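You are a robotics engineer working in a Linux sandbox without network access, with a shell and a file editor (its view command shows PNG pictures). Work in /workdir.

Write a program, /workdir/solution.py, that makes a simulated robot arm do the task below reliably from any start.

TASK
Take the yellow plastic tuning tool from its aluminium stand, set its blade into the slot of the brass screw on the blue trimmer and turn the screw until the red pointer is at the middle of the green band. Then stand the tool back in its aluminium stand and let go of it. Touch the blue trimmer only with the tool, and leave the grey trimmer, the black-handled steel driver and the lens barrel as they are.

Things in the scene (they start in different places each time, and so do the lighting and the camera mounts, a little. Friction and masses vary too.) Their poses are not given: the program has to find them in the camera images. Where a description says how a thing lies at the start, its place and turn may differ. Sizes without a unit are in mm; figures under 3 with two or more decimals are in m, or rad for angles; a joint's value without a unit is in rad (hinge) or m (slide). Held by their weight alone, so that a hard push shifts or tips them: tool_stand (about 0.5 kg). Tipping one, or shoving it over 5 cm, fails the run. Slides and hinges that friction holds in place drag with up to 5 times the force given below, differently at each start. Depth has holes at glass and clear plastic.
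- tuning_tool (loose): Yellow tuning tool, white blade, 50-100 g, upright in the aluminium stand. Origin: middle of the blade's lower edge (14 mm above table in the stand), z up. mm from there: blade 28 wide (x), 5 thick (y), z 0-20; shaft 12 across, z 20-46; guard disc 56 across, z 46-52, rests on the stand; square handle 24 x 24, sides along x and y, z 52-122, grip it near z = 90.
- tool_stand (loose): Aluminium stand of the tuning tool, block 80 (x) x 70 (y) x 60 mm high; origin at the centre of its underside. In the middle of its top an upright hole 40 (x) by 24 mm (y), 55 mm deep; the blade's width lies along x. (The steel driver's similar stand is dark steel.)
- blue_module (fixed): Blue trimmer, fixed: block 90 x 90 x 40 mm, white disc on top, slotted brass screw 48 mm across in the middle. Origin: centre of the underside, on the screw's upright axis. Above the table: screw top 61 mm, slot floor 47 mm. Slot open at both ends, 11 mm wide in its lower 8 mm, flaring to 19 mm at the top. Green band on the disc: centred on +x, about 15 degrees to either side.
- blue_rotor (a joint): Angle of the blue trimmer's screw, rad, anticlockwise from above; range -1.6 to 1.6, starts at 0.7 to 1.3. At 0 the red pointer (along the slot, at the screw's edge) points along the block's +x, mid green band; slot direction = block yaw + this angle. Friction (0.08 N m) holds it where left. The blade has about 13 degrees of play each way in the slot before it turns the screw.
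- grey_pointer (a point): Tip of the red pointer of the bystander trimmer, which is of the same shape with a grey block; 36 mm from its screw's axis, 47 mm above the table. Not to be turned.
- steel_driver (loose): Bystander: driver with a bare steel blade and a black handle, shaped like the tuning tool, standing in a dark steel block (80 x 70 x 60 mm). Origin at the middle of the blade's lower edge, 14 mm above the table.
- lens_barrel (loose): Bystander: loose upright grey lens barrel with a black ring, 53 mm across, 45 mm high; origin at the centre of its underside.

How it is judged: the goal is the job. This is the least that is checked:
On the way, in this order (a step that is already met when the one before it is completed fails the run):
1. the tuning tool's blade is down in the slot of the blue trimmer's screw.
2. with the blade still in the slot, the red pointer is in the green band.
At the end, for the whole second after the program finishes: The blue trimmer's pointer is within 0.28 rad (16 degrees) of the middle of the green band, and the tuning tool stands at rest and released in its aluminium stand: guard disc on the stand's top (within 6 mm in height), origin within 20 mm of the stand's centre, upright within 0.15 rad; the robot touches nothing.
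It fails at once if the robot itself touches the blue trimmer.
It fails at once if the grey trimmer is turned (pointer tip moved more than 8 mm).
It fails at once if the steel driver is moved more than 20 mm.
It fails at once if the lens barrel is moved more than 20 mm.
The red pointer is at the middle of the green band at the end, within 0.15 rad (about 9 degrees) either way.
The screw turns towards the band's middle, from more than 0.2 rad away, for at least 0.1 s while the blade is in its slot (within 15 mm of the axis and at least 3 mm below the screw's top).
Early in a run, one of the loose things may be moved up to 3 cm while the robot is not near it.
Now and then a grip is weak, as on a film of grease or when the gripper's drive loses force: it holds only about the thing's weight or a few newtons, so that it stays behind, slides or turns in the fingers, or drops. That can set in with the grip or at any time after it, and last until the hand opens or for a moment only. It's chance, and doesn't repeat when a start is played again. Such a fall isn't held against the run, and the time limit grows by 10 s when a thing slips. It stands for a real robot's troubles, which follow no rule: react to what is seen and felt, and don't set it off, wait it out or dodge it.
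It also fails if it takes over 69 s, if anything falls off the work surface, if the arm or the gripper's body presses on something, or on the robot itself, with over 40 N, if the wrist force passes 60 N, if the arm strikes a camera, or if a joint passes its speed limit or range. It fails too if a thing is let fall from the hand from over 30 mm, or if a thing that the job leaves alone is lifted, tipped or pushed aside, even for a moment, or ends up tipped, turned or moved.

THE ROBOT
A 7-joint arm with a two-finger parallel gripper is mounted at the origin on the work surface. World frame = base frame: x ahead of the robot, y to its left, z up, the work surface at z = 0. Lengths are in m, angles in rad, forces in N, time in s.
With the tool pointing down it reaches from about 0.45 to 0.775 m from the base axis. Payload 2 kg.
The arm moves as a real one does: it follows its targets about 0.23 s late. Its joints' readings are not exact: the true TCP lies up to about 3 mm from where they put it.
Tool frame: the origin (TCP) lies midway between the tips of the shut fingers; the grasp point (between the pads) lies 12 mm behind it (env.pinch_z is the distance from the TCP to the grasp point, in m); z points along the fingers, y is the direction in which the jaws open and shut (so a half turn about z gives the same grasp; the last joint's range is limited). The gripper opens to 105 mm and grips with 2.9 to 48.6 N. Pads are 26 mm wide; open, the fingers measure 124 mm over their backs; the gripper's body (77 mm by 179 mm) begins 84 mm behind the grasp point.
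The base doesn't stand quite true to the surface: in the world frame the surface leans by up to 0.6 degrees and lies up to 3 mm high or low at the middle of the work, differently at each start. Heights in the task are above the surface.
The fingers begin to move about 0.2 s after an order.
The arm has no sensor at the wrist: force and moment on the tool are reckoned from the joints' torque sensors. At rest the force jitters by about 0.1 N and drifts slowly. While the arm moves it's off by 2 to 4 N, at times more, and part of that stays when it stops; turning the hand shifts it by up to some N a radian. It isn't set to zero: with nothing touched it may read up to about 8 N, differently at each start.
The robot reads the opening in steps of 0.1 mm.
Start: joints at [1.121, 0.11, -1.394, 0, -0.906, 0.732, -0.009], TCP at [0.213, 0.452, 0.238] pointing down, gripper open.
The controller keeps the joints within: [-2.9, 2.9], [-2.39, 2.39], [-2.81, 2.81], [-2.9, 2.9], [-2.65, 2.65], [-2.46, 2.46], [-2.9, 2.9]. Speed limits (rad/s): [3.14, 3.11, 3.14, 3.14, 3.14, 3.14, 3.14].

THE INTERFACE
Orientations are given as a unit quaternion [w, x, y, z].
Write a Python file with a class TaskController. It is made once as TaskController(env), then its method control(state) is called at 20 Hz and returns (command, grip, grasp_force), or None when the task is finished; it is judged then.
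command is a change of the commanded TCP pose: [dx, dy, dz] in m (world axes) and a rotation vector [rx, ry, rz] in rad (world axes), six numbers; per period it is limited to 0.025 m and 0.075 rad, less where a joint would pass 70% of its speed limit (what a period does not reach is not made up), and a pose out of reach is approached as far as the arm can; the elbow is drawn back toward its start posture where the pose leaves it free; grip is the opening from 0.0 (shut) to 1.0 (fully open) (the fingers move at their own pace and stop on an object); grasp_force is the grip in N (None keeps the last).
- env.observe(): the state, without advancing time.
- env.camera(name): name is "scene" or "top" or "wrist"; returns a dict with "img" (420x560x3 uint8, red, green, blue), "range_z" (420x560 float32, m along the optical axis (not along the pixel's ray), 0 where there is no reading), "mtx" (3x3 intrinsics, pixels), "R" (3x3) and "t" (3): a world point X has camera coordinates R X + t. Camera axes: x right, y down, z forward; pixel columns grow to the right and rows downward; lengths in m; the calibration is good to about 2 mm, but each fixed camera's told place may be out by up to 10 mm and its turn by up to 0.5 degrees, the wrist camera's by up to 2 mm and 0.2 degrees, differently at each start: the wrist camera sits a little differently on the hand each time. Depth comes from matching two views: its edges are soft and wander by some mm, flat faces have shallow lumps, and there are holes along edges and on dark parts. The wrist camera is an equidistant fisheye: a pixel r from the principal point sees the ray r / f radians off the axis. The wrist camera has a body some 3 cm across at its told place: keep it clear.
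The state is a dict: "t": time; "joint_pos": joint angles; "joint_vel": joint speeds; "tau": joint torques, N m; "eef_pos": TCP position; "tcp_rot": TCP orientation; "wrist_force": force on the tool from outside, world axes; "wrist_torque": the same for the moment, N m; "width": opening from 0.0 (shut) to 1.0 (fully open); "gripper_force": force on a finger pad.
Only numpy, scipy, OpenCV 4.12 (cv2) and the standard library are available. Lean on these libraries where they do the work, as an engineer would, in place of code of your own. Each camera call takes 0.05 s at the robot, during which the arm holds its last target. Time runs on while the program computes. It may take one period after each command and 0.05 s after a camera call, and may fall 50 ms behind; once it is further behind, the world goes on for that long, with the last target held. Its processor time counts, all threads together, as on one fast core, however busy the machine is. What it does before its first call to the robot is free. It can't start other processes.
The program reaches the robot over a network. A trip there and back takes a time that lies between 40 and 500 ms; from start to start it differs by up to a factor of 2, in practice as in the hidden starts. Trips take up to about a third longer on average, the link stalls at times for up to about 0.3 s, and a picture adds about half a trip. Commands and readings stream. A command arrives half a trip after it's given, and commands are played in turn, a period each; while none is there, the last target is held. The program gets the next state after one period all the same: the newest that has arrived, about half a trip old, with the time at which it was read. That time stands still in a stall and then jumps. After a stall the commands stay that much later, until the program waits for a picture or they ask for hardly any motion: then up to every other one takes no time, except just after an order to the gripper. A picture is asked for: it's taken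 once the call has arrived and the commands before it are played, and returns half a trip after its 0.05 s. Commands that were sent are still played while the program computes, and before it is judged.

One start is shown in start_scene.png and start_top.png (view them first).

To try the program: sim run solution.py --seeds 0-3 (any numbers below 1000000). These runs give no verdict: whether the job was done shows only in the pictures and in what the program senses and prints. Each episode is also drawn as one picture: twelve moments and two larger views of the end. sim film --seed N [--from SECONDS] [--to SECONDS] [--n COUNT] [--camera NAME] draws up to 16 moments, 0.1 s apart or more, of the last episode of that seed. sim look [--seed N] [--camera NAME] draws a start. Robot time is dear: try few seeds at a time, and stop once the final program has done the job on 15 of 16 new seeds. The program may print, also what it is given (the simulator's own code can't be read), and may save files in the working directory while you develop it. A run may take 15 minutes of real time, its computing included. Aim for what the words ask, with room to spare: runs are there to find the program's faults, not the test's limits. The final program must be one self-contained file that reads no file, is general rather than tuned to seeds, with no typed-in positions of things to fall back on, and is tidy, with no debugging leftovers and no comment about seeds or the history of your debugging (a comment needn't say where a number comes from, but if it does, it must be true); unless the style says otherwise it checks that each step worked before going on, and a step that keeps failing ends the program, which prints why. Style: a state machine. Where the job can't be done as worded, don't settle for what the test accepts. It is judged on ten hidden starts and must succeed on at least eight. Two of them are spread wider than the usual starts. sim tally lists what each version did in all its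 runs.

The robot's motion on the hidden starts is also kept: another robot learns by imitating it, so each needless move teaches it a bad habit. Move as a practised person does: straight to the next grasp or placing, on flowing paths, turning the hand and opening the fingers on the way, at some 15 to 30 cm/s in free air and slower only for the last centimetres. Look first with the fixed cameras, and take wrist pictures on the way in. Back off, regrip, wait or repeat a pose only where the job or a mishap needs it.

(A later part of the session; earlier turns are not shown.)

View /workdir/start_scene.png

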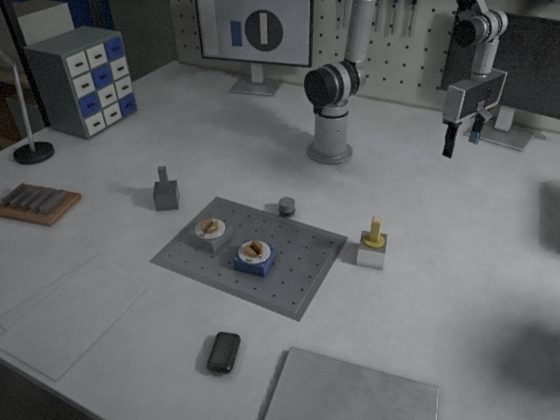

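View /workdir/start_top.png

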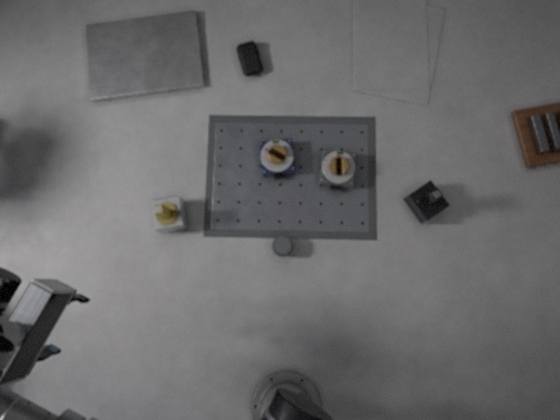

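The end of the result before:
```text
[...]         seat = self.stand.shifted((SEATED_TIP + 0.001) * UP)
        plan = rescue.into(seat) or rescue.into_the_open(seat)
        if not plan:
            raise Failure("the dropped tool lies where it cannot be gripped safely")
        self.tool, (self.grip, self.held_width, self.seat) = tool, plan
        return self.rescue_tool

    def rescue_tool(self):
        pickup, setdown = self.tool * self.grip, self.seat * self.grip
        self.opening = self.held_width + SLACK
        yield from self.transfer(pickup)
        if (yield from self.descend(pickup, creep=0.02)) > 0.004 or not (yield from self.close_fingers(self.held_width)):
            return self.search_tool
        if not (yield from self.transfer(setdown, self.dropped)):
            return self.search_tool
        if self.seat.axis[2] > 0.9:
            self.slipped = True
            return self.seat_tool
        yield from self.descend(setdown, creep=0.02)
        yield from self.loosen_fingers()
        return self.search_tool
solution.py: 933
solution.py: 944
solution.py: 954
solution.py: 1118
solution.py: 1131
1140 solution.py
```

```bash
cd /workdir && wc solution.py && sed -n 1,620p solution.py
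```

```bash
cd /workdir && sed -n 620,1200p solution.py
```

```text
 1140  6223 54717 solution.py
"""Tune the blue trimmer with the yellow tool, then stand the tool back in its stand.

A fixed camera gives rough places, and wrist pictures taken on the way in give exact ones.
The jaws close across the blade's thickness, which centres the blade for the slot, and the
wrist camera stays on the pointer's side, so that the pointer can be read during the turn.
"""
from dataclasses import dataclass
from functools import cached_property
from itertools import product

import cv2
import numpy as np
from scipy.optimize import least_squares
from scipy.spatial.transform import Rotation

cv2.setNumThreads(1)

PERIOD = 0.05
UP = np.array([0.0, 0.0, 1.0])

# The tool, measured from the blade's lower edge.
GUARD_BOTTOM, GUARD_TOP, GUARD_RADIUS = 0.046, 0.052, 0.028
HANDLE_TOP, HANDLE_WIDTH, CAP_WIDTH = 0.122, 0.024, 0.017
BLADE_SIZE, SHAFT_RADIUS = np.array([0.028, 0.005, 0.020]), 0.006
GRIP_HEIGHT = 0.086
LYING_PITCH = np.radians(102.5)     # of its axis from upright, when it rests on its guard and its handle's end
# The stand and the trimmer, measured from the table.
STAND_TOP, STAND_SIZE = 0.060, (0.080, 0.070)
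SEATED_TIP = STAND_TOP - GUARD_BOTTOM
DISC_TOP, DISC_RADIUS = 0.043, 0.0435
SLOT_FLOOR = 0.047
BLADE_PLAY = 0.22

# The arm: each joint's axis, the step from it to the next joint, and its range.
JOINT_AXES = np.array([[0, 0, 1], [0, 1, 0], [0, -1, 0], [0, 0, 1], [0, -1, 0], [0, 1, 0], [0, 0, 1]], float)
LINKS = np.array([[0, 0.012, 0.2706], [0, 0, 0.3553], [0, 0, 0.3862], [0, -0.0075, 0],
                  [0, 0, 0.1134], [0, 0, 0.3268], [0, 0, 0]])
JOINT_RANGE = np.array([2.9, 2.39, 2.81, 2.9, 2.65, 2.46, 2.9])
# The hand, in its own frame: the middle of the front edge of the bracket that the wrist camera
# sees, and boxes (opposite corners) around the shut fingertips, knuckles, body, camera and wrist.
BRACKET_EDGE = np.array([-0.0540, 0.0003, -0.1153])
HAND_BOXES = np.array([[[-0.013, -0.011, -0.040], [0.013, 0.011, 0.000]],
                       [[-0.015, -0.035, -0.095], [0.015, 0.035, -0.040]],
                       [[-0.039, -0.090, -0.175], [0.039, 0.090, -0.095]],
                       [[-0.092, -0.030, -0.200], [-0.030, 0.030, -0.110]],
                       [[-0.060, -0.060, -0.380], [0.060, 0.060, -0.175]]])
GUARD_ARC_BIAS = 0.002      # how much further back the held guard's arc reads than the handle's cap
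FULL_OPENING, APPROACH_OPENING = 0.105, 0.060
SLACK = 0.016               # opening beyond what is held, where room is short

CRUISE, LOOK_SPEED, DRAW_SPEED, CREEP, ACCELERATION = 0.28, 0.12, 0.08, 0.035, 0.6
TURN_RADIUS = 0.25          # a turn of one radian counts as this much path
CARRY_HEIGHT = 0.110        # of the blade's edge
HIGH_CARRY = 0.165          # the same where the path passes something tall
TEST_LIFT = 0.034           # the fingers are still on the handle after this, even if the tool stays behind
LOOK_BACK = 0.062           # how far behind a thing the hand is when the wrist camera looks at it
TRANSFER_HEIGHT = 0.240     # of a tilted hand
GRIP_FORCE, CONTACT_FORCE = 40.0, 7.0
POINTER_TOLERANCE = 0.06


# ---------------------------------------------------------------- geometry

def wrap(angle, period=2 * np.pi):
    return (angle + period / 2) % period - period / 2


def nearest(angle, to, period):
    """The equivalent of an angle that is nearest to another."""
    return to + wrap(angle - to, period)


def heading(yaw):
    return np.array([np.cos(yaw), np.sin(yaw), 0.0])


def bearing(vector):
    return float(np.arctan2(vector[1], vector[0]))


def flat(vector):
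    return np.linalg.norm(vector[..., :2], axis=-1)


def at_height(point, z):
    return np.array([point[0], point[1], z])


@dataclass
class Pose:
    p: np.ndarray
    R: Rotation

    def __mul__(self, other):
        return Pose(self.to_world(other.p), self.R * other.R)

    def inv(self):
        return Pose(self.to_local(np.zeros(3)), self.R.inv())

    def to_world(self, points):
        return points @ self.R.as_matrix().T + self.p

    def to_local(self, points):
        return (points - self.p) @ self.R.as_matrix()

    def shifted(self, offset):
        return Pose(self.p + offset, self.R)

    def raised_to(self, z):
        return Pose(at_height(self.p, z), self.R)

    @property
    def yaw(self):
        return bearing(self.R.as_matrix()[:, 0])

    @property
    def axis(self):
        return self.R.as_matrix()[:, 2]


def upright(point, yaw):
    return Pose(np.array(point, float), Rotation.from_rotvec(yaw * UP))


def pitched(point, angle):
    return Pose(np.array(point, float), Rotation.from_rotvec([0.0, angle, 0.0]))


def box_distance(points, low, high):
    """Signed distance of points from a box."""
    beyond = np.maximum(low - points, points - high)
    return np.linalg.norm(np.maximum(beyond, 0), axis=-1) + np.minimum(beyond.max(-1), 0)


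def yellow_distance(points):
    """Signed distance of points, in the tool's frame, from its handle and guard."""
    half, section = HANDLE_WIDTH / 2, np.c_[flat(points), points[:, 2]]
    return np.minimum(box_distance(points, [-half, -half, GUARD_TOP], [half, half, HANDLE_TOP]),
                      box_distance(section, [-GUARD_RADIUS, GUARD_BOTTOM], [GUARD_RADIUS, GUARD_TOP]))


def white_distance(points):
    """Signed distance of points, in the tool's frame, from its shaft and blade."""
    half, section = BLADE_SIZE * [0.5, 0.5, 1.0], np.c_[flat(points), points[:, 2]]
    return np.minimum(box_distance(points, half * [-1, -1, 0], half),
                      box_distance(section, [-SHAFT_RADIUS, BLADE_SIZE[2]], [SHAFT_RADIUS, GUARD_BOTTOM]))


def hand_clearance(hand, opening, obstacles, table):
    """The least gap between the hand and the table or any of the obstacle points."""
    boxes = HAND_BOXES.copy()
    boxes[:2, :, 1] += [-opening / 2, opening / 2]
    corners = np.array([list(product(*box.T)) for box in boxes]).reshape(-1, 3)
    gaps = box_distance(hand.to_local(obstacles)[:, None], boxes[:, 0], boxes[:, 1])
    return gaps.min(initial=hand.to_world(corners)[:, 2].min() - table)


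# ---------------------------------------------------------------- pictures

class View:
    """One picture, with its world points and colour measures."""
    _rays = {}

    def __init__(self, name, shot, shift=0.0):
        self.name, self.image = name, shot["img"].astype(np.float32)
        self.K, self.R = shot["mtx"], shot["R"]
        self.origin = -self.R.T @ shot["t"] + shift
        self.depth = shot["range_z"]
        self.valid = self.depth > 0

    @cached_property
    def points(self):
        if self.name not in self._rays:
            rows, cols = np.indices(self.depth.shape)
            x, y = (cols - self.K[0, 2]) / self.K[0, 0], (rows - self.K[1, 2]) / self.K[1, 1]
            angle = np.hypot(x, y) + 1e-9
            stretch = np.tan(angle) / angle if self.name == "wrist" else 1.0
            self._rays[self.name] = np.dstack([x * stretch, y * stretch, np.ones_like(x)]).astype(np.float32)
        return cv2.transform(self._rays[self.name] * self.depth[..., None], np.c_[self.R.T, self.origin])

    def sample(self, layer, points):
        """Values of an image layer where a two-dimensional array of world points is seen."""
        x, y, z = np.moveaxis((points - self.origin) @ self.R.T, -1, 0)
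        off_axis = np.hypot(x, y) + 1e-9
        scale = np.arctan2(off_axis, z) / off_axis if self.name == "wrist" else 1 / z
        cols, rows = x * scale * self.K[0, 0] + self.K[0, 2], y * scale * self.K[1, 1] + self.K[1, 2]
        return cv2.remap(layer, cols.astype(np.float32), rows.astype(np.float32), cv2.INTER_LINEAR,
                         borderMode=cv2.BORDER_REPLICATE)

    def around(self, centre, radius):
        """Mask of the points near an upright line, leaving out those right before the lens."""
        x, y = (self.points[..., i] - np.float32(centre[i]) for i in range(2))
        return (self.depth > 0.13) & (x * x + y * y < radius ** 2)

    @cached_property
    def light(self):
        return cv2.transform(self.image, np.ones((1, 3))) + 30

    @cached_property
    def chroma(self):
        """Shares of red, green and blue, balanced so that the (mostly grey) scene is neutral."""
        sparse = self.image[::6, ::6].reshape(-1, 3) + 1
        tint = np.median(sparse / sparse.mean(1, keepdims=True), axis=0)
        return [layer / (gain * self.light) for layer, gain in zip(cv2.split(self.image), tint)]

    @cached_property
    def yellow(self):
        r, g, b = self.chroma
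        return np.minimum(r, g) - b

    @cached_property
    def blue(self):
        r, _, b = self.chroma
        return b - r

    @cached_property
    def red(self):
        r, g, b = self.chroma
        return np.minimum(r - g, r - 2 * g + b)

    @cached_property
    def green(self):
        r, g, b = self.chroma
        return g - np.maximum(r, b)

    @cached_property
    def warmth(self):
        """The hue of yellowish things, from 0 (lemon) to 1 (red); it tells the tool from brass."""
        r, g, b = self.chroma
        return (r - g) / np.maximum(r - b, 0.01)

    def coloured(self, warmth):
        return self.valid & (self.yellow > 0.06) & (self.warmth < warmth + 0.06)


def blobs(mask, least, bridge=3):
    """The connected parts of a mask with at least so many pixels, largest first."""
    joined = cv2.morphologyEx(mask.astype(np.uint8), cv2.MORPH_CLOSE, np.ones((bridge, bridge), np.uint8))
    _, labels, stats, _ = cv2.connectedComponentsWithStats(joined)
    areas = stats[1:, cv2.CC_STAT_AREA]
    parts = [mask & (labels == i + 1) for i in np.argsort(-areas)[:6] if areas[i] >= least]
    return [part for part in parts if part.sum() >= least / 2]


def polar(centre, radii, angles):
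    rays = np.stack([np.cos(angles), np.sin(angles), np.zeros_like(angles)], -1)
    return centre + rays[:, None] * np.asarray(radii)[:, None]


def circle(radius):
    normals = polar(0.0, [1.0], np.radians(np.arange(0.0, 360.0, 3.0)))[:, 0]
    return radius * normals, normals


def square(width):
    normals = np.repeat([heading(k * np.pi / 2) for k in range(4)], 9, axis=0)
    along = np.tile(np.linspace(-0.35, 0.35, 9), 4)[:, None] * np.cross(UP, normals)
    return width * (normals / 2 + along), normals


def fit_outline(view, layer, outline, pose, contrast, hidden=None):
    """Slide and turn a flat outline (points, normals) onto the edge where a colour measure rises outward.

    Returns the pose and the share of the outline that lies on such an edge.
    """
    points, normals = outline
    size = np.linalg.norm(points[0])
    sensitivity = np.c_[normals[:, :2], np.cross(points, normals)[:, 2] / size]
    for reach in (0.004, 0.002, 0.002):
        steps = np.arange(-reach - 0.002, reach + 0.0021, 0.0002)
        probes = pose.to_world(points[:, None] + steps[:, None] * normals[:, None])
        light = view.sample(view.light, probes)
        profile = view.sample(layer, probes) * light / light.mean(1, keepdims=True)
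        level = cv2.blur(profile, (9, 1))[:, 4:-4]
        rise = level[:, 12:] - level[:, :-12]
        found = rise.max(1) > contrast
        if hidden is not None:
            found &= view.sample(hidden.astype(np.float32), probes).max(1) == 0
        if found.sum() < 8:
            return pose, 0.0
        rows, gap = sensitivity[found], steps[10:-10][rise[found].argmax(1)]
        weight = np.ones(len(gap))
        for _ in range(6):
            move = np.linalg.solve((rows.T * weight) @ rows + 1e-3 * np.eye(3), (rows.T * weight) @ gap)
            miss = rows @ move - gap
            weight = 1 / (1 + (miss / 0.0006) ** 2)
        pose = pose * upright([move[0], move[1], 0.0], move[2] / size)
    return pose, np.sum(np.abs(miss) < 0.001) / len(points)


def rectangle(points):
    """Centre, long and short side, and direction of the long side, of points seen from above."""
    centre, size, angle = cv2.minAreaRect(np.ascontiguousarray(points[:, :2], np.float32) * 1000)
    yaw = np.radians(angle) + (np.pi / 2 if size[1] > size[0] else 0.0)
    return np.array(centre) / 1000, max(size) / 1000, min(size) / 1000, wrap(yaw, np.pi)


class Survey:
    """What a fixed camera shows of the work area, good to a centimetre or two."""

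    def __init__(self, view):
        self.view = view
        x, y, z = cv2.split(view.points)
        reach = np.hypot(x, y)
        area = view.valid & (x > 0.15) & (reach > 0.3) & (reach < 0.9)
        ground = view.points[::4, ::4][area[::4, ::4]]
        rows = np.c_[ground[:, :2], np.ones(len(ground))]
        plane = np.array([0.0, 0.0, np.median(ground[:, 2])])
        for band in (0.02, 0.01, 0.006):
            close = np.abs(rows @ plane - ground[:, 2]) < band
            plane = np.linalg.lstsq(rows[close], ground[close, 2], rcond=None)[0]
        self.height = z - plane[0] * x - plane[1] * y - plane[2]
        self.area = area & (self.height < 0.17)

    def obstacles(self):
        """Points on all that stands on the table."""
        raised = cv2.medianBlur((self.area & (self.height > 0.018)).astype(np.uint8), 3) > 0
        return np.c_[self.view.points[raised & self.area][:, :2], self.height[raised & self.area]][::3]

    def stand(self):
        """Pose on the table under the upright tool; its yaw is only a first guess."""
        view = self.view
        for part in blobs(self.area & (view.yellow > 0.06) & (self.height > 0.045), 30):
            if np.percentile(self.height[part], 90) > 0.09:
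                centre = np.median(view.points[part], axis=0)
                block = view.around(centre, 0.062) & (self.height > 0.04) & (self.height < 0.15)
                return upright(at_height(centre, 0.0), wrap(rectangle(view.points[block])[3], np.pi / 2))
        return None

    def trimmer(self):
        """Pose on the table under the brass screw that has blue around it, turned along its pointer."""
        view = self.view
        brass = self.area & (view.blue < -0.06) & (self.height > 0.03) & (self.height < 0.08)
        screws = [view.points[part].mean(0) for part in blobs(brass, 30, bridge=9)]
        screws = [screw for screw in screws if not np.any(view.around(screw, 0.025) & self.area & (self.height > 0.1))]
        scores = [np.percentile(view.blue[view.around(screw, 0.065) & (self.height > 0.015)], 92) for screw in screws]
        if not screws or max(scores) < 0.035:
            return None
        centre = screws[int(np.argmax(scores))]
        angles = np.linspace(0, np.pi, 36, endpoint=False)
        shade = view.sample(view.light, polar(centre, np.linspace(-0.02, 0.02, 17), angles)).mean(1)

        def band_beside(pointer):
            """The pointer starts about a radian anticlockwise from the green band."""
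            arc = polar(centre - 0.012 * UP, np.linspace(0.033, 0.041, 4), pointer - np.linspace(0.6, 1.4, 9))
            return view.sample(view.green, arc).mean()

        slot = angles[shade.argmin()]
        return upright(at_height(centre, 0.0), max(slot, slot - np.pi, key=band_beside))

    def spot(self, warmth):
        """Where the tool's colour is."""
        parts = blobs(self.area & self.view.coloured(warmth), 25)
        return np.median(self.view.points[parts[0]], axis=0) if parts else None


def bracket_edge(view, hand):
    """Where the wrist picture puts the middle of the bracket's front edge, in the hand's frame."""
    points = hand.to_local(view.points[view.valid & (view.depth < 0.075)])
    points = points[(points[:, 0] < -0.04) & (np.abs(points[:, 1]) < 0.02)]
    if len(points) < 1000:
        return BRACKET_EDGE
    front = np.percentile(points[:, 0], 3)
    return np.array([front, np.percentile(points[:, 1], [5, 95]).mean(),
                     np.median(points[points[:, 0] < front + 0.004, 2])])


def find_stand(view, near):
    """Pose of the stand's underside, from the outline of its top."""
    z = view.points[..., 2]
    for part in blobs(view.around(near, 0.11) & (np.abs(z - near[2] - STAND_TOP) < 0.016), 800):
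        top = np.percentile(z[part], 35)
        for face in blobs(part & (z > top - 0.005), 800)[:1]:
            centre, length, width, yaw = rectangle(view.points[face])
            if abs(length - STAND_SIZE[0]) < 0.008 and abs(width - STAND_SIZE[1]) < 0.008:
                return upright(at_height(centre, top - STAND_TOP), yaw)
    return None


def find_standing_tool(view, near):
    """Pose of the tool if it stands upright close to a given pose, from the pale cap on its handle."""
    crown = view.around(near.p, 0.03) & (np.abs(view.points[..., 2] - near.p[2] - HANDLE_TOP) < 0.005)
    if crown.sum() < 200:
        return None
    guess = np.median(view.points[crown], axis=0)
    cap, support = max((fit_outline(view, view.yellow, square(CAP_WIDTH), upright(guess, near.yaw + turn), 0.02)
                        for turn in (0.0, -0.45, 0.45)), key=lambda fit: fit[1])
    if support < 0.5:
        return None
    return upright(cap.p - HANDLE_TOP * UP, nearest(cap.yaw, near.yaw, np.pi / 2))


def find_fallen_tool(view, near, warmth):
    """Pose of the tool however it lies, by fitting its shape to the points of its colour."""
    mask = view.coloured(warmth) & view.around(near, 0.25) & (view.points[..., 2] < 0.15)
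    parts = blobs(mask, 400, bridge=7)
    if not parts:
        return None
    points = view.points[cv2.erode(parts[0].astype(np.uint8), np.ones((3, 3), np.uint8)) > 0].astype(float)
    if len(points) < 200:
        return None
    points = points[::1 + len(points) // 300]
    middle = points.mean(0)
    long_axis = np.linalg.svd(points - middle, full_matrices=False)[2][0]

    def fit(axis, roll):
        tilt = Rotation.align_vectors([axis], [UP])[0]
        start = Pose(middle - 0.008 * UP, tilt) * upright(np.zeros(3), roll - bearing(axis))

        def pose(x):
            return start * Pose(x[:3], Rotation.from_rotvec(30 * x[3:])) * upright(-0.075 * UP, 0.0)

        result = least_squares(lambda x: yellow_distance(pose(x).to_local(points)), np.zeros(6),
                               loss="soft_l1", f_scale=0.001, x_scale=0.005, max_nfev=25)
        return np.mean(np.abs(result.fun) < 0.0015), pose(result.x)

    support, tool = max((fit(axis, roll) for axis in (long_axis, -long_axis, UP) for roll in (0.0, np.pi / 4)),
                        key=lambda result: result[0])
    if support < 0.7:
        return None
    # The handle is square, so only the blade shows which way the tool is rolled.
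    nearby = view.points[view.around(tool.p, 0.04)]
    return max((tool, tool * upright(np.zeros(3), np.pi / 2)),
               key=lambda pose: np.sum(white_distance(pose.to_local(nearby)) < 0.002))


def find_held_guard(view, hand):
    """Centre of the guard disc's underside in the hand's frame, from the arc that shows past the bracket."""
    seen = (view.yellow > 0.06) & view.around(hand.p, 0.055) & (view.depth > 0.17) & (view.depth < 0.26)
    parts = blobs(seen, 60)
    if not parts:
        return None
    points = hand.to_local(view.points[parts[0]])
    guess = [np.percentile(points[:, 0], 2) + GUARD_RADIUS, 0.0, np.median(points[:, 2]) + GUARD_TOP - GUARD_BOTTOM]
    rim, support = fit_outline(view, -view.yellow, circle(GUARD_RADIUS), hand * upright(guess, 0.0), 0.03,
                               hidden=view.valid & (view.depth < 0.15))
    return (hand.to_local(rim.p) if support > 0.1 else np.array(guess)) - [GUARD_ARC_BIAS, 0.0, 0.0]


@dataclass
class Trimmer:
    base: np.ndarray
    band: float
    pointer: float

    @property
    def error(self):
        return wrap(self.pointer - self.band)


def fit_disc(view, base):
    """Refine a trimmer's base point from the rim of its white disc."""
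    hidden = view.valid & (view.points[..., 2] > base[2] + DISC_TOP + 0.03)
    disc, support = fit_outline(view, -view.chroma[0], circle(DISC_RADIUS), upright(base + DISC_TOP * UP, 0.0),
                                0.05, hidden)
    return disc.p - DISC_TOP * UP, support


def mark_direction(view, layer, centre, radii):
    """Direction from the screw's axis to a coloured mark."""
    angles = np.radians(np.arange(360.0))
    strength = view.sample(layer, polar(centre, radii, angles)).mean(1)
    if strength.max() < 0.03:
        return None
    offset = wrap(angles - angles[strength.argmax()])
    weight = np.clip(strength / strength.max() - 0.3, 0, 0.3) * (np.abs(offset) < 0.65)
    return wrap(angles[strength.argmax()] + np.average(offset, weights=weight))


def read_pointer(view, base):
    return mark_direction(view, view.red, base + SLOT_FLOOR * UP, np.linspace(0.028, 0.033, 6))


def find_trimmer(view, near):
    """The blue trimmer, if it is in open view."""
    z = view.points[..., 2]
    clear = cv2.dilate((view.valid & (z > near[2] + 0.09)).astype(np.uint8), np.ones((9, 9), np.uint8)) == 0
    for block in blobs(view.around(near, 0.1) & clear & (z > near[2] + 0.025), 2000):
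        screws = blobs(block & (view.blue < -0.07) & (view.red < 0.03), 200, bridge=21)
        if not screws or np.mean(view.blue[block] > 0.06) < 0.03:
            continue
        centre = rectangle(view.points[screws[0]])[0]
        ring = block & view.around(centre, 0.039) & ~view.around(centre, 0.029)
        if ring.sum() < 200:
            continue
        base, support = fit_disc(view, at_height(centre, np.median(z[ring]) - DISC_TOP))
        band = mark_direction(view, view.green, base + DISC_TOP * UP, np.linspace(0.036, 0.039, 4))
        pointer = read_pointer(view, base)
        if support > 0.45 and band is not None and pointer is not None:
            return Trimmer(base, band, pointer)
    return None


# ---------------------------------------------------------------- paths

def rounded(corners, rounding, straight):
    """A dense line through corners that are cut by curves, leaving the last `straight` metres uncut."""
    curve = [corners[:1]]
    u = np.linspace(0, 1, 25)[:, None]
    for i in range(1, len(corners) - 1):
        last, corner, after = curve[-1][-1], corners[i], corners[i + 1]
        back, ahead = np.linalg.norm(last - corner) + 1e-9, np.linalg.norm(after - corner) + 1e-9
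        spare = ahead - straight if i == len(corners) - 2 else ahead / 2
        entry = corner + (last - corner) * min(1.0, rounding / back)
        leave = corner + (after - corner) * np.clip(spare, 0.0, rounding) / ahead
        curve.append((1 - u) ** 2 * entry + 2 * u * (1 - u) * corner + u ** 2 * leave)
    return np.vstack(curve + [corners[-1:]])


def plan_path(previous, start, goals, cruise=CRUISE, end_speed=0.0, creep=0.0, rounding=0.03):
    """Poses, one per period, that carry on from the last two and pass the goals on rounded corners.

    The last `creep` metres are taken slowly.
    """
    poses = [previous, start, *goals]
    turns = np.array([pose.R.as_quat() for pose in poses])
    turns[1:] *= np.cumprod(np.sign(np.sum(turns[1:] * turns[:-1], axis=1)))[:, None]
    before, *corners = np.c_[[pose.p for pose in poses], 2 * TURN_RADIUS * turns]
    velocity = (corners[0] - before) / PERIOD
    speed = np.linalg.norm(velocity)
    if speed > 0.04:
        room = np.linalg.norm(corners[1] - corners[0])
        corners.insert(1, corners[0] + velocity * min(0.12, 0.3 * room / speed))
    curve = rounded(np.array(corners), rounding, creep)
    along = np.r_[0, np.cumsum(np.linalg.norm(np.diff(curve, axis=0), axis=1))]
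    if along[-1] < 2e-4:
        return goals[-1:]
    marks, step = np.linspace(0, along[-1], max(8, int(along[-1] / 0.002)), retstep=True)
    curve = np.column_stack([np.interp(marks, along, column) for column in curve.T])

    bend = np.r_[0, np.linalg.norm(np.diff(curve, 2, axis=0), axis=1), 0] / step ** 2
    limit = np.minimum(cruise, np.sqrt(1.5 * ACCELERATION / (bend + 1e-6)))
    limit[marks > along[-1] - creep] = CREEP
    limit[0], limit[-1] = speed, end_speed
    gain = 2 * ACCELERATION * marks
    speeding_up = np.minimum.accumulate(limit ** 2 - gain) + gain
    slowing_down = np.minimum.accumulate((limit ** 2 + gain)[::-1])[::-1] - gain
    pace = np.sqrt(np.maximum(np.minimum(speeding_up, slowing_down), 0.0))
    times = np.r_[0, np.cumsum(2 * step / (pace[1:] + pace[:-1]))]
    ticks = np.linspace(0, times[-1], int(np.ceil(times[-1] / PERIOD)) + 1)[1:]
    samples = np.column_stack([np.interp(ticks, times, column) for column in curve.T])
    return [Pose(sample[:3], Rotation.from_quat(sample[3:])) for sample in samples]


def look_pose(origin, spot, final_yaw):
    """Tool pose, on the way from origin to spot, from which the wrist camera sees the spot past the bracket."""
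    def place(share, side):
        yaw = origin.yaw + share * wrap(final_yaw - origin.yaw)
        return spot - LOOK_BACK * heading(yaw) + side * heading(yaw + np.pi / 2), yaw

    def length(point, yaw):
        return (np.hypot(flat(point - origin.p), TURN_RADIUS * wrap(yaw - origin.yaw))
                + 1.15 * np.hypot(flat(spot - point), TURN_RADIUS * wrap(final_yaw - yaw)))

    places = [place(*choice) for choice in product(np.linspace(0.3, 1.0, 8), np.linspace(-0.045, 0.045, 7))]
    return upright(*min(places, key=lambda choice: length(*choice)))


class Arm:
    """The arm's kinematics, for the moves with a tilted hand that a fallen tool needs."""

    def __init__(self, rest):
        self.rest = np.array(rest)

    @staticmethod
    def forward(joints):
        """The hand's pose, the joints' places and the Jacobian."""
        point, frame, places, axes = np.zeros(3), np.eye(3), [], []
        for axis, link, angle in zip(JOINT_AXES, LINKS, joints):
            places.append(point)
            axes.append(frame @ axis)
            frame = frame @ cv2.Rodrigues(axis * angle)[0]
            point = point + frame @ link
        places, axes = np.array(places), np.array(axes)
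        return Pose(point, Rotation.from_matrix(frame)), places, np.c_[np.cross(axes, point - places), axes].T

    def solve(self, goal):
        """The joints nearest the start posture that reach the goal in comfort, or None."""
        joints = np.r_[bearing(goal.p), self.rest[1:]]
        for _ in range(30):
            hand, places, jacobian = self.forward(joints)
            miss = np.r_[goal.p - hand.p, (goal.R * hand.R.inv()).as_rotvec()]
            inverse = np.linalg.pinv(jacobian)
            step = inverse @ miss + 0.5 * (np.eye(7) - inverse @ jacobian) @ (self.rest - joints)
            if np.abs(step).max() < 0.005:
                in_range = np.all(np.abs(joints) < JOINT_RANGE - 0.15)
                bent = joints[2] < -0.45 and joints[5] - joints[4] > 0.6
                return joints if in_range and bent and places[2:6, 2].min() > 0.15 else None
            joints = wrap(joints + step / max(1.0, np.abs(step).max() / 0.5))
        return None

    def route(self, joints, goal):
        """Poses, high over the table, that lead to the goal without winding a joint past its range."""
        end = self.solve(goal)
        if end is None:
            return [goal]
        count = 2 + int(np.abs(end - joints).max() / 0.4)
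        poses = [self.forward(between)[0] for between in np.linspace(joints, end, count)[1:-1]]
        return [pose.raised_to(max(pose.p[2], TRANSFER_HEIGHT)) for pose in poses] + [goal]

    def reaches(self, hand):
        return self.solve(hand) is not None and self.solve(hand.raised_to(TRANSFER_HEIGHT)) is not None


@dataclass
class Rescue:
    """Plans how to take up a fallen tool. A plan is a grip, the width gripped and the tool's new pose."""
    arm: Arm
    tool: Pose
    pinch: float
    table: float
    beside_tool: np.ndarray
    on_table: np.ndarray

    def grips(self, height, widths):
        """Hand poses from above at a height on the tool, with the hand's tilt, its lean on the tool and the width."""
        for quarter, lean, rise in product(range(4), np.radians(np.arange(-120, 121, 7.5)), (0.0, 0.004, 0.007)):
            jaws = self.tool * upright(height * UP, quarter * np.pi / 2)
            if abs(jaws.R.as_matrix()[2, 1]) < 0.6:
                hand = (jaws * pitched(np.zeros(3), np.pi + lean) * upright(self.pinch * UP, 0.0)).shifted(rise * UP)
```

```text
                hand = (jaws * pitched(np.zeros(3), np.pi + lean) * upright(self.pinch * UP, 0.0)).shifted(rise * UP)
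                yield hand, np.arccos(np.clip(-hand.axis[2], -1, 1)) + 10 * rise, abs(lean), widths[quarter % 2]

    def first_safe(self, grips, places, obstacles, steepest):
        for hand, _, _, width in grips:
            if hand_clearance(hand, width + SLACK, self.beside_tool, self.table) < 0.004 or not self.arm.reaches(hand):
                continue
            grip = self.tool.inv() * hand
            for place in places:
                end = place * grip
                if (-end.axis[2] > np.cos(steepest) and hand_clearance(end, width + SLACK, obstacles, -1.0) > 0.02
                        and self.arm.reaches(end)):
                    return grip, width, place
        return None

    def into(self, seat):
        """Straight into the stand: the hand's tilts at the two ends share the turn that rights the tool."""
        grips = [grip for grip in self.grips(GRIP_HEIGHT, [HANDLE_WIDTH] * 2) if grip[1] < 1.05 and grip[2] < 1.32]
        grips.sort(key=lambda grip: max(grip[1] + 0.25, grip[2]) + 0.1 * grip[1])
        seats = [seat * upright(np.zeros(3), half + turn) for turn in (0.0, 0.25, -0.25) for half in (0.0, np.pi)]
        return self.first_safe(grips, seats, self.on_table[flat(self.on_table - seat.p) > 0.08], 1.35)

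    def into_the_open(self, seat):
        """To a free spot, lying across the arm's reach, from where it can go into the stand."""
        spots = [reach * heading(angle) for reach in (0.44, 0.5, 0.56, 0.62) for angle in np.linspace(-1.0, 1.0, 21)]
        spots = [spot for spot in spots if flat(self.on_table - spot).min() > 0.14]
        spots.sort(key=lambda spot: flat(spot - self.tool.p) + flat(spot - seat.p))
        places = [upright(at_height(spot, self.table + GUARD_RADIUS + 0.003), bearing(spot) + side)
                  * pitched(np.zeros(3), LYING_PITCH) * upright(-GUARD_TOP * UP, quarter * np.pi / 2)
                  for spot in spots[:3] for side in (1.9, -1.9) for quarter in range(4)]
        grips = [grip for height, widths in ((GRIP_HEIGHT, [HANDLE_WIDTH] * 2), (0.108, [HANDLE_WIDTH] * 2),
                                             (0.008, BLADE_SIZE[1::-1]))
                 for grip in sorted(self.grips(height, widths), key=lambda grip: grip[1]) if grip[1] < 0.45]
        return self.first_safe(grips, places, self.on_table, 0.8)


# ---------------------------------------------------------------- the job

class Failure(Exception):
    """A step keeps failing."""


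class TaskController:
    """A state machine. Each state is a generator that yields commands and returns the next state.

    survey > view_tool > grasp_tool > lift_tool > carry_to_trimmer > insert_blade > turn_screw
    > withdraw_blade > carry_to_stand > seat_tool > release_tool > view_tool > (end)

    A weak grip is renewed where the tool can stand (the stand or the slot). A dropped tool is
    brought back to the stand by search_tool > rescue_tool > seat_tool, and the job goes on from there.
    """

    def __init__(self, env):
        self.env = env
        # A grip is the hand's pose in the tool's frame. Sitting a little back shows more of the guard.
        self.sound_grip = pitched([-0.0015, 0.0, GRIP_HEIGHT - env.pinch_z], np.pi)
        self.grip = self.sound_grip
        self.opening, self.held_width = FULL_OPENING, HANDLE_WIDTH
        self.sensed = self.hand = self.target = self.previous = self.arm = None
        self.mount = self.mount_error = None
        self.stand = self.tool = self.seat = self.warmth = None
        self.obstacles = self.tall_things = None
        self.rough_trimmer = self.trimmer = None
        self.play, self.grip_offset = BLADE_PLAY, None
        self.slipped = self.tuned = False
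        self.tries = {}
        self.action = self.survey()

    def control(self, state):
        self.sensed = state
        self.hand = Pose(np.array(state["eef_pos"]), Rotation.from_quat(state["tcp_rot"], scalar_first=True))
        if self.target is None:
            self.target = self.previous = self.hand
            self.arm = Arm(state["joint_pos"])
        while self.action is not None:
            try:
                return next(self.action), self.opening / FULL_OPENING, GRIP_FORCE
            except StopIteration as finished:
                self.action = finished.value and finished.value()
            except Failure as failure:
                print(f"Giving up: {failure}.")
                self.action = None
        return None

    def retry(self, problem, most=3):
        self.tries[problem] = self.tries.get(problem, 0) + 1
        if self.tries[problem] > most:
            raise Failure(problem)
        print(f"{self.sensed['t']:.1f} s: {problem}")

    # ------------------------------------------------------------ sensing

    def width(self):
        return self.sensed["width"] * FULL_OPENING

    def holding(self):
        return abs(self.width() - self.held_width) < 0.003 and self.sensed["gripper_force"] > GRIP_FORCE / 2

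    def grip_failed(self):
        return not self.holding()

    def dropped(self):
        return self.opening == 0.0 and self.width() < 0.6 * self.held_width

    def arrived(self):
        return (np.linalg.norm(self.hand.p - self.target.p) < 0.003
                and (self.hand.R * self.target.R.inv()).magnitude() < 0.02)

    def contact_watch(self):
        """A test, to be asked each period, that turns true once something pushes the hand up."""
        forces = []

        def touched():
            forces.append(self.sensed["wrist_force"][2])
            return forces[-1] - np.median(forces[-14:]) > CONTACT_FORCE

        return touched

    def held_tool(self):
        return self.target * self.grip.inv()

    def wrist_view(self):
        """A wrist picture, corrected for the camera's mounting error, and the hand's pose when it was taken."""
        shot = self.env.camera("wrist")
        camera = Pose(-shot["R"].T @ shot["t"], Rotation.from_matrix(shot["R"].T))
        if self.mount is None:
            self.mount = self.hand.inv() * camera
            self.mount_error = np.clip(BRACKET_EDGE - bracket_edge(View("wrist", shot), self.hand), -0.003, 0.003)
        hand = camera * self.mount.inv()
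        return View("wrist", shot, hand.R.apply(self.mount_error)), hand

    def fixed_view(self, camera):
        return Survey(View(camera, self.env.camera(camera)))

    def measure_grip(self, view, hand):
        """Read the grip from a wrist picture, noting whether the tool has slid or swung; returns whether it shows."""
        guard = find_held_guard(view, hand)
        if guard is None:
            self.slipped = True
            return False
        # An offset in a fresh grip is a shift along the pads; what comes later is a swing about them.
        if self.grip_offset is None:
            self.grip_offset = np.clip(guard[0], -0.008, 0.005)
        swing = np.arctan2(guard[0] - self.grip_offset, guard[2] + self.env.pinch_z)
        # The arc that shows is at the guard's near edge, which the swing raises or lowers.
        centre = [guard[0], 0.0, guard[2] - 0.75 * GUARD_RADIUS * np.sin(swing)]
        self.grip = (pitched(centre, np.pi + swing) * upright(-GUARD_BOTTOM * UP, 0.0)).inv()
        self.slipped = self.swung() or abs(self.grip.p[2] - self.sound_grip.p[2]) > 0.006
        return True

    def swung(self):
        return self.grip.axis[2] > -np.cos(0.08)

    def twist(self):
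        """How far the square handle is turned between the fingers, from their opening."""
        return np.arcsin(np.clip(self.width() / HANDLE_WIDTH, 1.0, np.sqrt(2)) / np.sqrt(2)) - np.pi / 4

    # ------------------------------------------------------------ moving

    def step_to(self, pose):
        self.previous, self.target = self.target, pose
        return np.r_[pose.p - self.previous.p, (pose.R * self.previous.R.inv()).as_rotvec()]

    def move(self, goals, until=lambda: False, **style):
        """Follow a path; returns False if `until` came true on the way."""
        for pose in plan_path(self.previous, self.target, goals, **style):
            if until():
                return False
            yield self.step_to(pose)
        return True

    def wait(self, until, longest):
        for _ in range(round(longest / PERIOD)):
            if until():
                return True
            yield self.step_to(self.target)
        return False

    def transfer(self, goal, until=lambda: False):
        """Rise, swing the hand round to a very different pose high over the goal, and come to rest there."""
        high = self.target.raised_to(max(self.target.p[2], TRANSFER_HEIGHT))
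        joints = self.arm.solve(high)
        route = self.arm.route(self.sensed["joint_pos"] if joints is None else joints, goal.raised_to(TRANSFER_HEIGHT))
        if not (yield from self.move([high, *route], until, rounding=0.06)):
            return False
        if not (yield from self.wait(self.arrived, 1.2)):
            # The controller drops motion that would be too fast for a joint; start afresh from where the arm is.
            self.target = self.previous = self.hand
            yield from self.move(route[-1:])
        return True

    def descend(self, goal, creep):
        """Go over the goal and straight down to it; returns how far above it the hand was stopped."""
        touched = self.contact_watch()
        above = goal.raised_to(max(self.target.p[2] - 0.005, goal.p[2] + creep + 0.005))
        if (yield from self.move([above, goal], lambda: touched() or self.dropped(), creep=creep)):
            yield from self.wait(lambda: touched() or self.hand.p[2] < goal.p[2] + 0.004, 0.8)
            if not touched():
                return 0.0
        stop = max(self.hand.p[2], goal.p[2])
        while self.target.p[2] < stop + 0.001:
            yield self.step_to(self.target.raised_to(min(stop + 0.0015, self.target.p[2] + 0.015)))
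        self.previous = self.target
        return stop - goal.p[2]

    def lift(self, turn=0.0):
        """Start to draw the tool out of its place; returns whether it came along in a firm grip."""
        goal = Pose(self.target.p + TEST_LIFT * UP, Rotation.from_rotvec(turn * UP) * self.target.R)
        speed = DRAW_SPEED * np.hypot(1.0, TURN_RADIUS * turn / TEST_LIFT)
        yield from self.move([goal], self.grip_failed, cruise=speed, end_speed=speed)
        self.measure_grip(*self.wrist_view())
        if self.slipped:
            # The tool may go on sliding for as long as the hand rises.
            yield from self.wait(self.arrived, 0.6)
            self.measure_grip(*self.wrist_view())
            return False
        return self.holding()

    def carry(self, near, yaw, find):
        """Carry the tool toward a thing and find that thing from the way in, or else from further back."""
        for first in (True, False):
            now = self.held_tool()
            look = look_pose(now, near, yaw) if first else upright(near - 1.5 * LOOK_BACK * heading(yaw), yaw)
            track = np.linspace([now.p, look.p], [look.p, near], 30).reshape(-1, 3)
            crowded = np.any(flat(track[:, None] - self.tall_things) < 0.06)
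            height = near[2] + (HIGH_CARRY if crowded else CARRY_HEIGHT)
            goals = [pose.raised_to(height) * self.grip for pose in (now, look)]
            if not (yield from self.move(goals, self.dropped, end_speed=LOOK_SPEED if first else 0.0)):
                break
            if not first:
                yield from self.wait(self.arrived, 0.6)
            view, hand = self.wrist_view()
            if not self.measure_grip(view, hand):
                self.previous = self.target
                yield from self.wait(self.dropped, 0.4)
            found = find(view, near)
            if found or self.dropped():
                return found
        return None

    def close_fingers(self, width=HANDLE_WIDTH):
        self.opening, self.held_width, self.grip_offset, self.slipped = 0.0, width, None, False
        return (yield from self.wait(self.holding, 1.2))

    def loosen_fingers(self):
        self.opening = max(self.width(), self.held_width) + SLACK
        yield from self.wait(lambda: self.width() > self.opening - 0.003, 1.0)

    def regrip(self, floor, lag=1.0):
        """Stand the tool on the point below it, loosen the fingers around it and grip it afresh.

        A handle that has turned in the fingers is first sought on the side that `lag` gives.
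        """
        self.retry("the grip is weak", 5)
        yaw, twist, touched = (self.hand * self.grip.inv()).yaw, np.pi, self.contact_watch()
        self.previous = self.target
        yield from self.move([upright(floor + 0.001 * UP, yaw) * self.grip], lambda: self.dropped() or touched(),
                             creep=0.004)
        for _ in range(3):
            if self.twist() > 0.03:
                yield from self.wait(self.arrived, 0.6)
            if self.dropped():
                break
            lag, twist = (lag if self.twist() < twist else -lag), self.twist()
            yaw += lag * twist
            yield from self.loosen_fingers()
            self.grip = self.sound_grip
            yield from self.move([upright(floor, yaw) * self.grip])
            if (yield from self.close_fingers()):
                return True
        return False

    def slot_floor(self):
        return self.trimmer.base + SLOT_FLOOR * UP

    def stand_look(self):
        """The hand's pose for a picture of the tool in its stand."""
        origin = upright((self.target * self.sound_grip.inv()).p, self.stand.yaw)
        spot = self.stand.p + CARRY_HEIGHT * UP
        return (look_pose(origin, spot, self.stand.yaw) if flat(origin.p - spot) > 0.1
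                else upright(spot - LOOK_BACK * heading(self.stand.yaw), self.stand.yaw)) * self.sound_grip

    # ------------------------------------------------------------ states

    def survey(self):
        self.wrist_view()
        for camera in ("top", "scene") * 2:
            survey = self.fixed_view(camera)
            self.stand, self.rough_trimmer = self.stand or survey.stand(), self.rough_trimmer or survey.trimmer()
            if self.stand and self.rough_trimmer:
                self.obstacles = survey.obstacles()
                self.tall_things = self.obstacles[(self.obstacles[:, 2] > 0.09)
                                                  & (flat(self.obstacles - self.stand.p) > 0.06)]
                return self.view_tool
            yield self.step_to(self.target)
        raise Failure("the fixed cameras do not show the tool and the blue trimmer")

    def view_tool(self):
        """Look at the tool in its stand: on the way to grasp it, or on leaving it at the end."""
        goals = [self.stand_look()]
        middle = (self.target.p + goals[0].p) / 2
        if flat(middle) < 0.42 and flat(goals[0].p - middle) > 0.15:
            halfway = Rotation.concatenate([self.target.R, goals[0].R]).mean()
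            goals.insert(0, Pose(at_height(middle * 0.46 / flat(middle), middle[2]), halfway))
        self.opening = APPROACH_OPENING
        yield from self.move(goals, end_speed=0.0 if self.tuned else LOOK_SPEED, rounding=0.3)
        if self.tuned:
            yield from self.wait(lambda: np.linalg.norm(self.hand.p - self.target.p) < 0.02, 0.5)
        view, _ = self.wrist_view()
        stand = find_stand(view, self.stand.p)
        tool = stand and find_standing_tool(view, stand.shifted(SEATED_TIP * UP))
        if not tool:
            self.retry("the wrist camera does not show the tool upright in its stand", 4)
            handle = view.around(self.stand.p, 0.12) & (view.yellow > 0.06) & (np.abs(view.points[..., 2] - 0.11) < 0.03)
            if handle.sum() < 100 and self.warmth is not None:
                return self.search_tool
            if handle.sum() >= 100:
                self.stand = upright(at_height(np.median(view.points[handle], axis=0), self.stand.p[2]), self.stand.yaw)
            else:
                self.stand = self.fixed_view("scene").stand() or self.stand
            yield from self.move([self.stand_look()])
            yield from self.wait(self.arrived, 0.6)
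            return self.view_tool
        if self.tuned:
            print(f"Done: the pointer is {self.trimmer.error:+.2f} rad from the band's middle; the tool is in its stand.")
            return None
        self.tool = upright(tool.p, nearest(tool.yaw, bearing(tool.p) / 2, np.pi))
        self.stand = upright(stand.p, nearest(stand.yaw, self.tool.yaw, np.pi))
        self.warmth = np.median(view.warmth[view.around(tool.p, GUARD_RADIUS) & (view.yellow > 0.06)])
        return self.grasp_tool

    def grasp_tool(self):
        self.opening, self.grip = APPROACH_OPENING, self.sound_grip
        goal = self.tool * self.grip
        if not (yield from self.move([goal.shifted(0.08 * UP), goal], self.contact_watch(), rounding=0.025, creep=0.004)):
            self.previous = self.target
        elif (yield from self.close_fingers()):
            return self.lift_tool if flat(self.tool.p - self.stand.p) < 0.03 else self.turn_screw
        self.retry("the fingers did not get hold of the handle", 4)
        return self.release_tool

    def lift_tool(self):
        if (yield from self.lift()):
            return self.carry_to_trimmer
        return self.lift_tool if (yield from self.regrip(self.tool.p)) else self.release_tool

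    def carry_to_trimmer(self):
        rough = self.rough_trimmer
        yaw = bearing(rough.p) + np.clip(wrap(rough.yaw - bearing(rough.p)), -1.2, 2.0)
        self.trimmer = yield from self.carry(at_height(rough.p, self.stand.p[2]), yaw, find_trimmer)
        if self.dropped():
            return self.search_tool
        if self.swung():
            self.retry("the tool has swung in the fingers")
            return self.carry_to_stand
        if not self.trimmer:
            self.retry("the wrist camera does not show the blue trimmer", 2)
            self.rough_trimmer = self.fixed_view("scene").trimmer() or rough
            return self.carry_to_trimmer
        return self.insert_blade

    def insert_blade(self):
        # With the hand's own axis on the screw's, the turn needs the last joint only.
        self.grip = Pose(self.grip.p * UP, self.sound_grip.R)
        self.play = BLADE_PLAY
        place = upright(self.slot_floor() + 0.0015 * UP, self.trimmer.pointer)
        short = yield from self.descend(place * self.grip, creep=0.016)
        if self.dropped():
            return self.search_tool
        if short > 0.002:
            # Either the tool hangs lower in the fingers than it did, or the blade has missed the slot.
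            self.measure_grip(*self.wrist_view())
            if (self.hand * self.grip.inv()).p[2] > place.p[2] + 0.005:
                self.retry("the blade did not go into the slot")
                return self.carry_to_trimmer
        if self.slipped and not (yield from self.regrip(self.slot_floor())):
            return self.search_tool
        return self.turn_screw

    def turn_screw(self):
        """A long turn is checked just before its end, which gives the blade's real play for the rest."""
        sense = -np.sign(self.trimmer.error)
        turn = wrap(self.trimmer.band + sense * self.play - self.held_tool().yaw)
        early = 0.2 if abs(turn) > 0.5 else 0.0
        goal = Pose(self.target.p, Rotation.from_rotvec((turn - sense * early) * UP) * self.target.R)
        yield from self.move([goal], self.grip_failed, end_speed=0.4 * early)
        if not early:
            yield from self.wait(lambda: self.grip_failed() or abs(wrap(self.hand.yaw - goal.yaw)) < 0.025, 0.8)
        firm = self.holding()
        if not firm and not (yield from self.regrip(self.slot_floor(), lag=-sense)):
            return self.search_tool

        view, hand = self.wrist_view()
        if self.grip_offset is None:
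            self.measure_grip(view, hand)
        base, support = fit_disc(view, self.trimmer.base)
        pointer = read_pointer(view, base if support > 0.15 else self.trimmer.base)
        if pointer is None:
            self.retry("the wrist camera does not show the pointer")
            return self.withdraw_blade
        self.trimmer.pointer = pointer
        lead = abs(wrap((hand * self.grip.inv()).yaw - pointer))
        if lead > 0.6:
            self.retry("the screw does not follow the blade", 2)
            return self.withdraw_blade
        if not early and abs(self.trimmer.error) < POINTER_TOLERANCE:
            self.tuned = True
            return self.withdraw_blade
        if firm:
            self.play = lead
        if firm and not early:
            self.retry("the pointer is not yet at the middle of the band", 6)
        return self.turn_screw

    def withdraw_blade(self):
        slack = np.clip(wrap(self.trimmer.pointer - self.held_tool().yaw), -BLADE_PLAY, BLADE_PLAY)
        if (yield from self.lift(turn=0.6 * slack)):
            return self.carry_to_stand
        return self.withdraw_blade if (yield from self.regrip(self.slot_floor())) else self.search_tool

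    def carry_to_stand(self):
        stand = yield from self.carry(self.stand.p, self.stand.yaw, find_stand)
        if self.dropped():
            return self.search_tool
        if not stand:
            self.retry("the wrist camera does not show the stand", 2)
            return self.carry_to_stand
        self.stand = upright(stand.p, nearest(stand.yaw, self.stand.yaw, np.pi))
        self.seat = self.stand.shifted((SEATED_TIP + 0.0005) * UP)
        return self.seat_tool

    def seat_tool(self):
        """Lower the tool into the stand; with a doubtful grip, slowly and feeling for the hole."""
        for x, y in ((0, 0), (0, 7), (0, -7), (7, 0), (-7, 0), (7, 7), (-7, -7), (7, -7), (-7, 7)):
            place = self.seat * upright([x / 1000, y / 1000, 0.0], 0.0)
            short = yield from self.descend(place * self.grip, creep=0.052 if self.slipped else 0.008)
            if self.dropped():
                return self.release_tool
            if short > 0.006 and not self.slipped:
                self.measure_grip(*self.wrist_view())
                short, self.slipped = (self.hand * self.grip.inv()).p[2] - place.p[2], True
            if short < 0.008:
                return self.release_tool
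            self.retry("the blade did not go into the stand", 9)
            yield from self.move([(place * self.grip).shifted(0.058 * UP)])
        raise Failure("the tool does not go into its stand")

    def release_tool(self):
        self.opening = APPROACH_OPENING
        yield from self.wait(lambda: self.width() > HANDLE_WIDTH + 0.004, 1.2)
        self.grip = self.sound_grip
        if self.target.axis[2] > -0.97:
            yield from self.move([self.target.shifted(-0.04 * self.target.axis)], end_speed=LOOK_SPEED)
            yield from self.transfer(self.stand_look())
        elif self.target.p[2] < self.stand.p[2] + 0.13:
            yield from self.move([self.target.shifted(0.02 * UP)], end_speed=LOOK_SPEED)
        return self.view_tool

    def search_tool(self):
        """Find the dropped tool, looking until it is seen to lie still, and plan how to take it up."""
        self.retry("the tool is out of the hand and not in its stand", 4)
        if self.opening == 0.0 and not self.dropped():
            yield from self.loosen_fingers()
        self.grip, self.previous = self.sound_grip, self.target
        spot, last, last_yaw = self.hand.p, self.seat, self.held_tool().yaw
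        for camera in ("scene", "top") * 3:
            yaw = bearing(spot) + np.clip(wrap(self.held_tool().yaw - bearing(spot)), -1.5, 1.5)
            look = upright(at_height(spot - 0.08 * heading(yaw), 0.14), yaw) * self.grip
            if (self.target.R * look.R.inv()).magnitude() > 1.0:
                yield from self.transfer(look)
            yield from self.move([self.target.raised_to(look.p[2]), look], rounding=0.05)
            yield from self.wait(self.arrived, 0.8)
            view, _ = self.wrist_view()
            self.tool = self.trimmer and find_standing_tool(view, upright(self.slot_floor(), last_yaw))
            if self.tool:
                return self.grasp_tool
            tool = find_fallen_tool(view, spot, self.warmth)
            if tool and last and np.linalg.norm(tool.p - last.p) < 0.007:
                break
            last = tool
            found = tool.to_world(GUARD_TOP * UP) if tool else self.fixed_view(camera).spot(self.warmth)
            spot = spot if found is None else found
        else:
            raise Failure("the dropped tool cannot be found")
        if flat(tool.p - self.stand.p) < 0.02 and tool.axis[2] > 0.99:
            return self.view_tool

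        # The fall may have turned the screw or shifted the stand.
        trimmer = self.tuned and find_trimmer(view, self.trimmer.base)
        if trimmer and abs(trimmer.error) > 2 * POINTER_TOLERANCE:
            self.tuned, self.rough_trimmer = False, upright(trimmer.base, trimmer.pointer)
        stand = find_stand(view, self.stand.p)
        if stand and flat(stand.p - self.stand.p) > 0.006:
            self.stand = upright(stand.p, nearest(stand.yaw, self.stand.yaw, np.pi))

        table = self.stand.p[2]
        points = view.points[::3, ::3][view.around(spot, 0.3)[::3, ::3]]
        points = points[(points[:, 2] > table + 0.014) & (points[:, 2] < 0.16)]
        points = points[np.minimum(yellow_distance(tool.to_local(points)), white_distance(tool.to_local(points))) > 0.008]
        rescue = Rescue(self.arm, tool, self.env.pinch_z, table, points, self.obstacles)
        seat = self.stand.shifted((SEATED_TIP + 0.001) * UP)
        plan = rescue.into(seat) or rescue.into_the_open(seat)
        if not plan:
            raise Failure("the dropped tool lies where it cannot be gripped safely")
        self.tool, (self.grip, self.held_width, self.seat) = tool, plan
        return self.rescue_tool

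    def rescue_tool(self):
        pickup, setdown = self.tool * self.grip, self.seat * self.grip
        self.opening = self.held_width + SLACK
        yield from self.transfer(pickup)
        if (yield from self.descend(pickup, creep=0.02)) > 0.004 or not (yield from self.close_fingers(self.held_width)):
            return self.search_tool
        if not (yield from self.transfer(setdown, self.dropped)):
            return self.search_tool
        if self.seat.axis[2] > 0.9:
            self.slipped = True
            return self.seat_tool
        yield from self.descend(setdown, creep=0.02)
        yield from self.loosen_fingers()
        return self.search_tool
```

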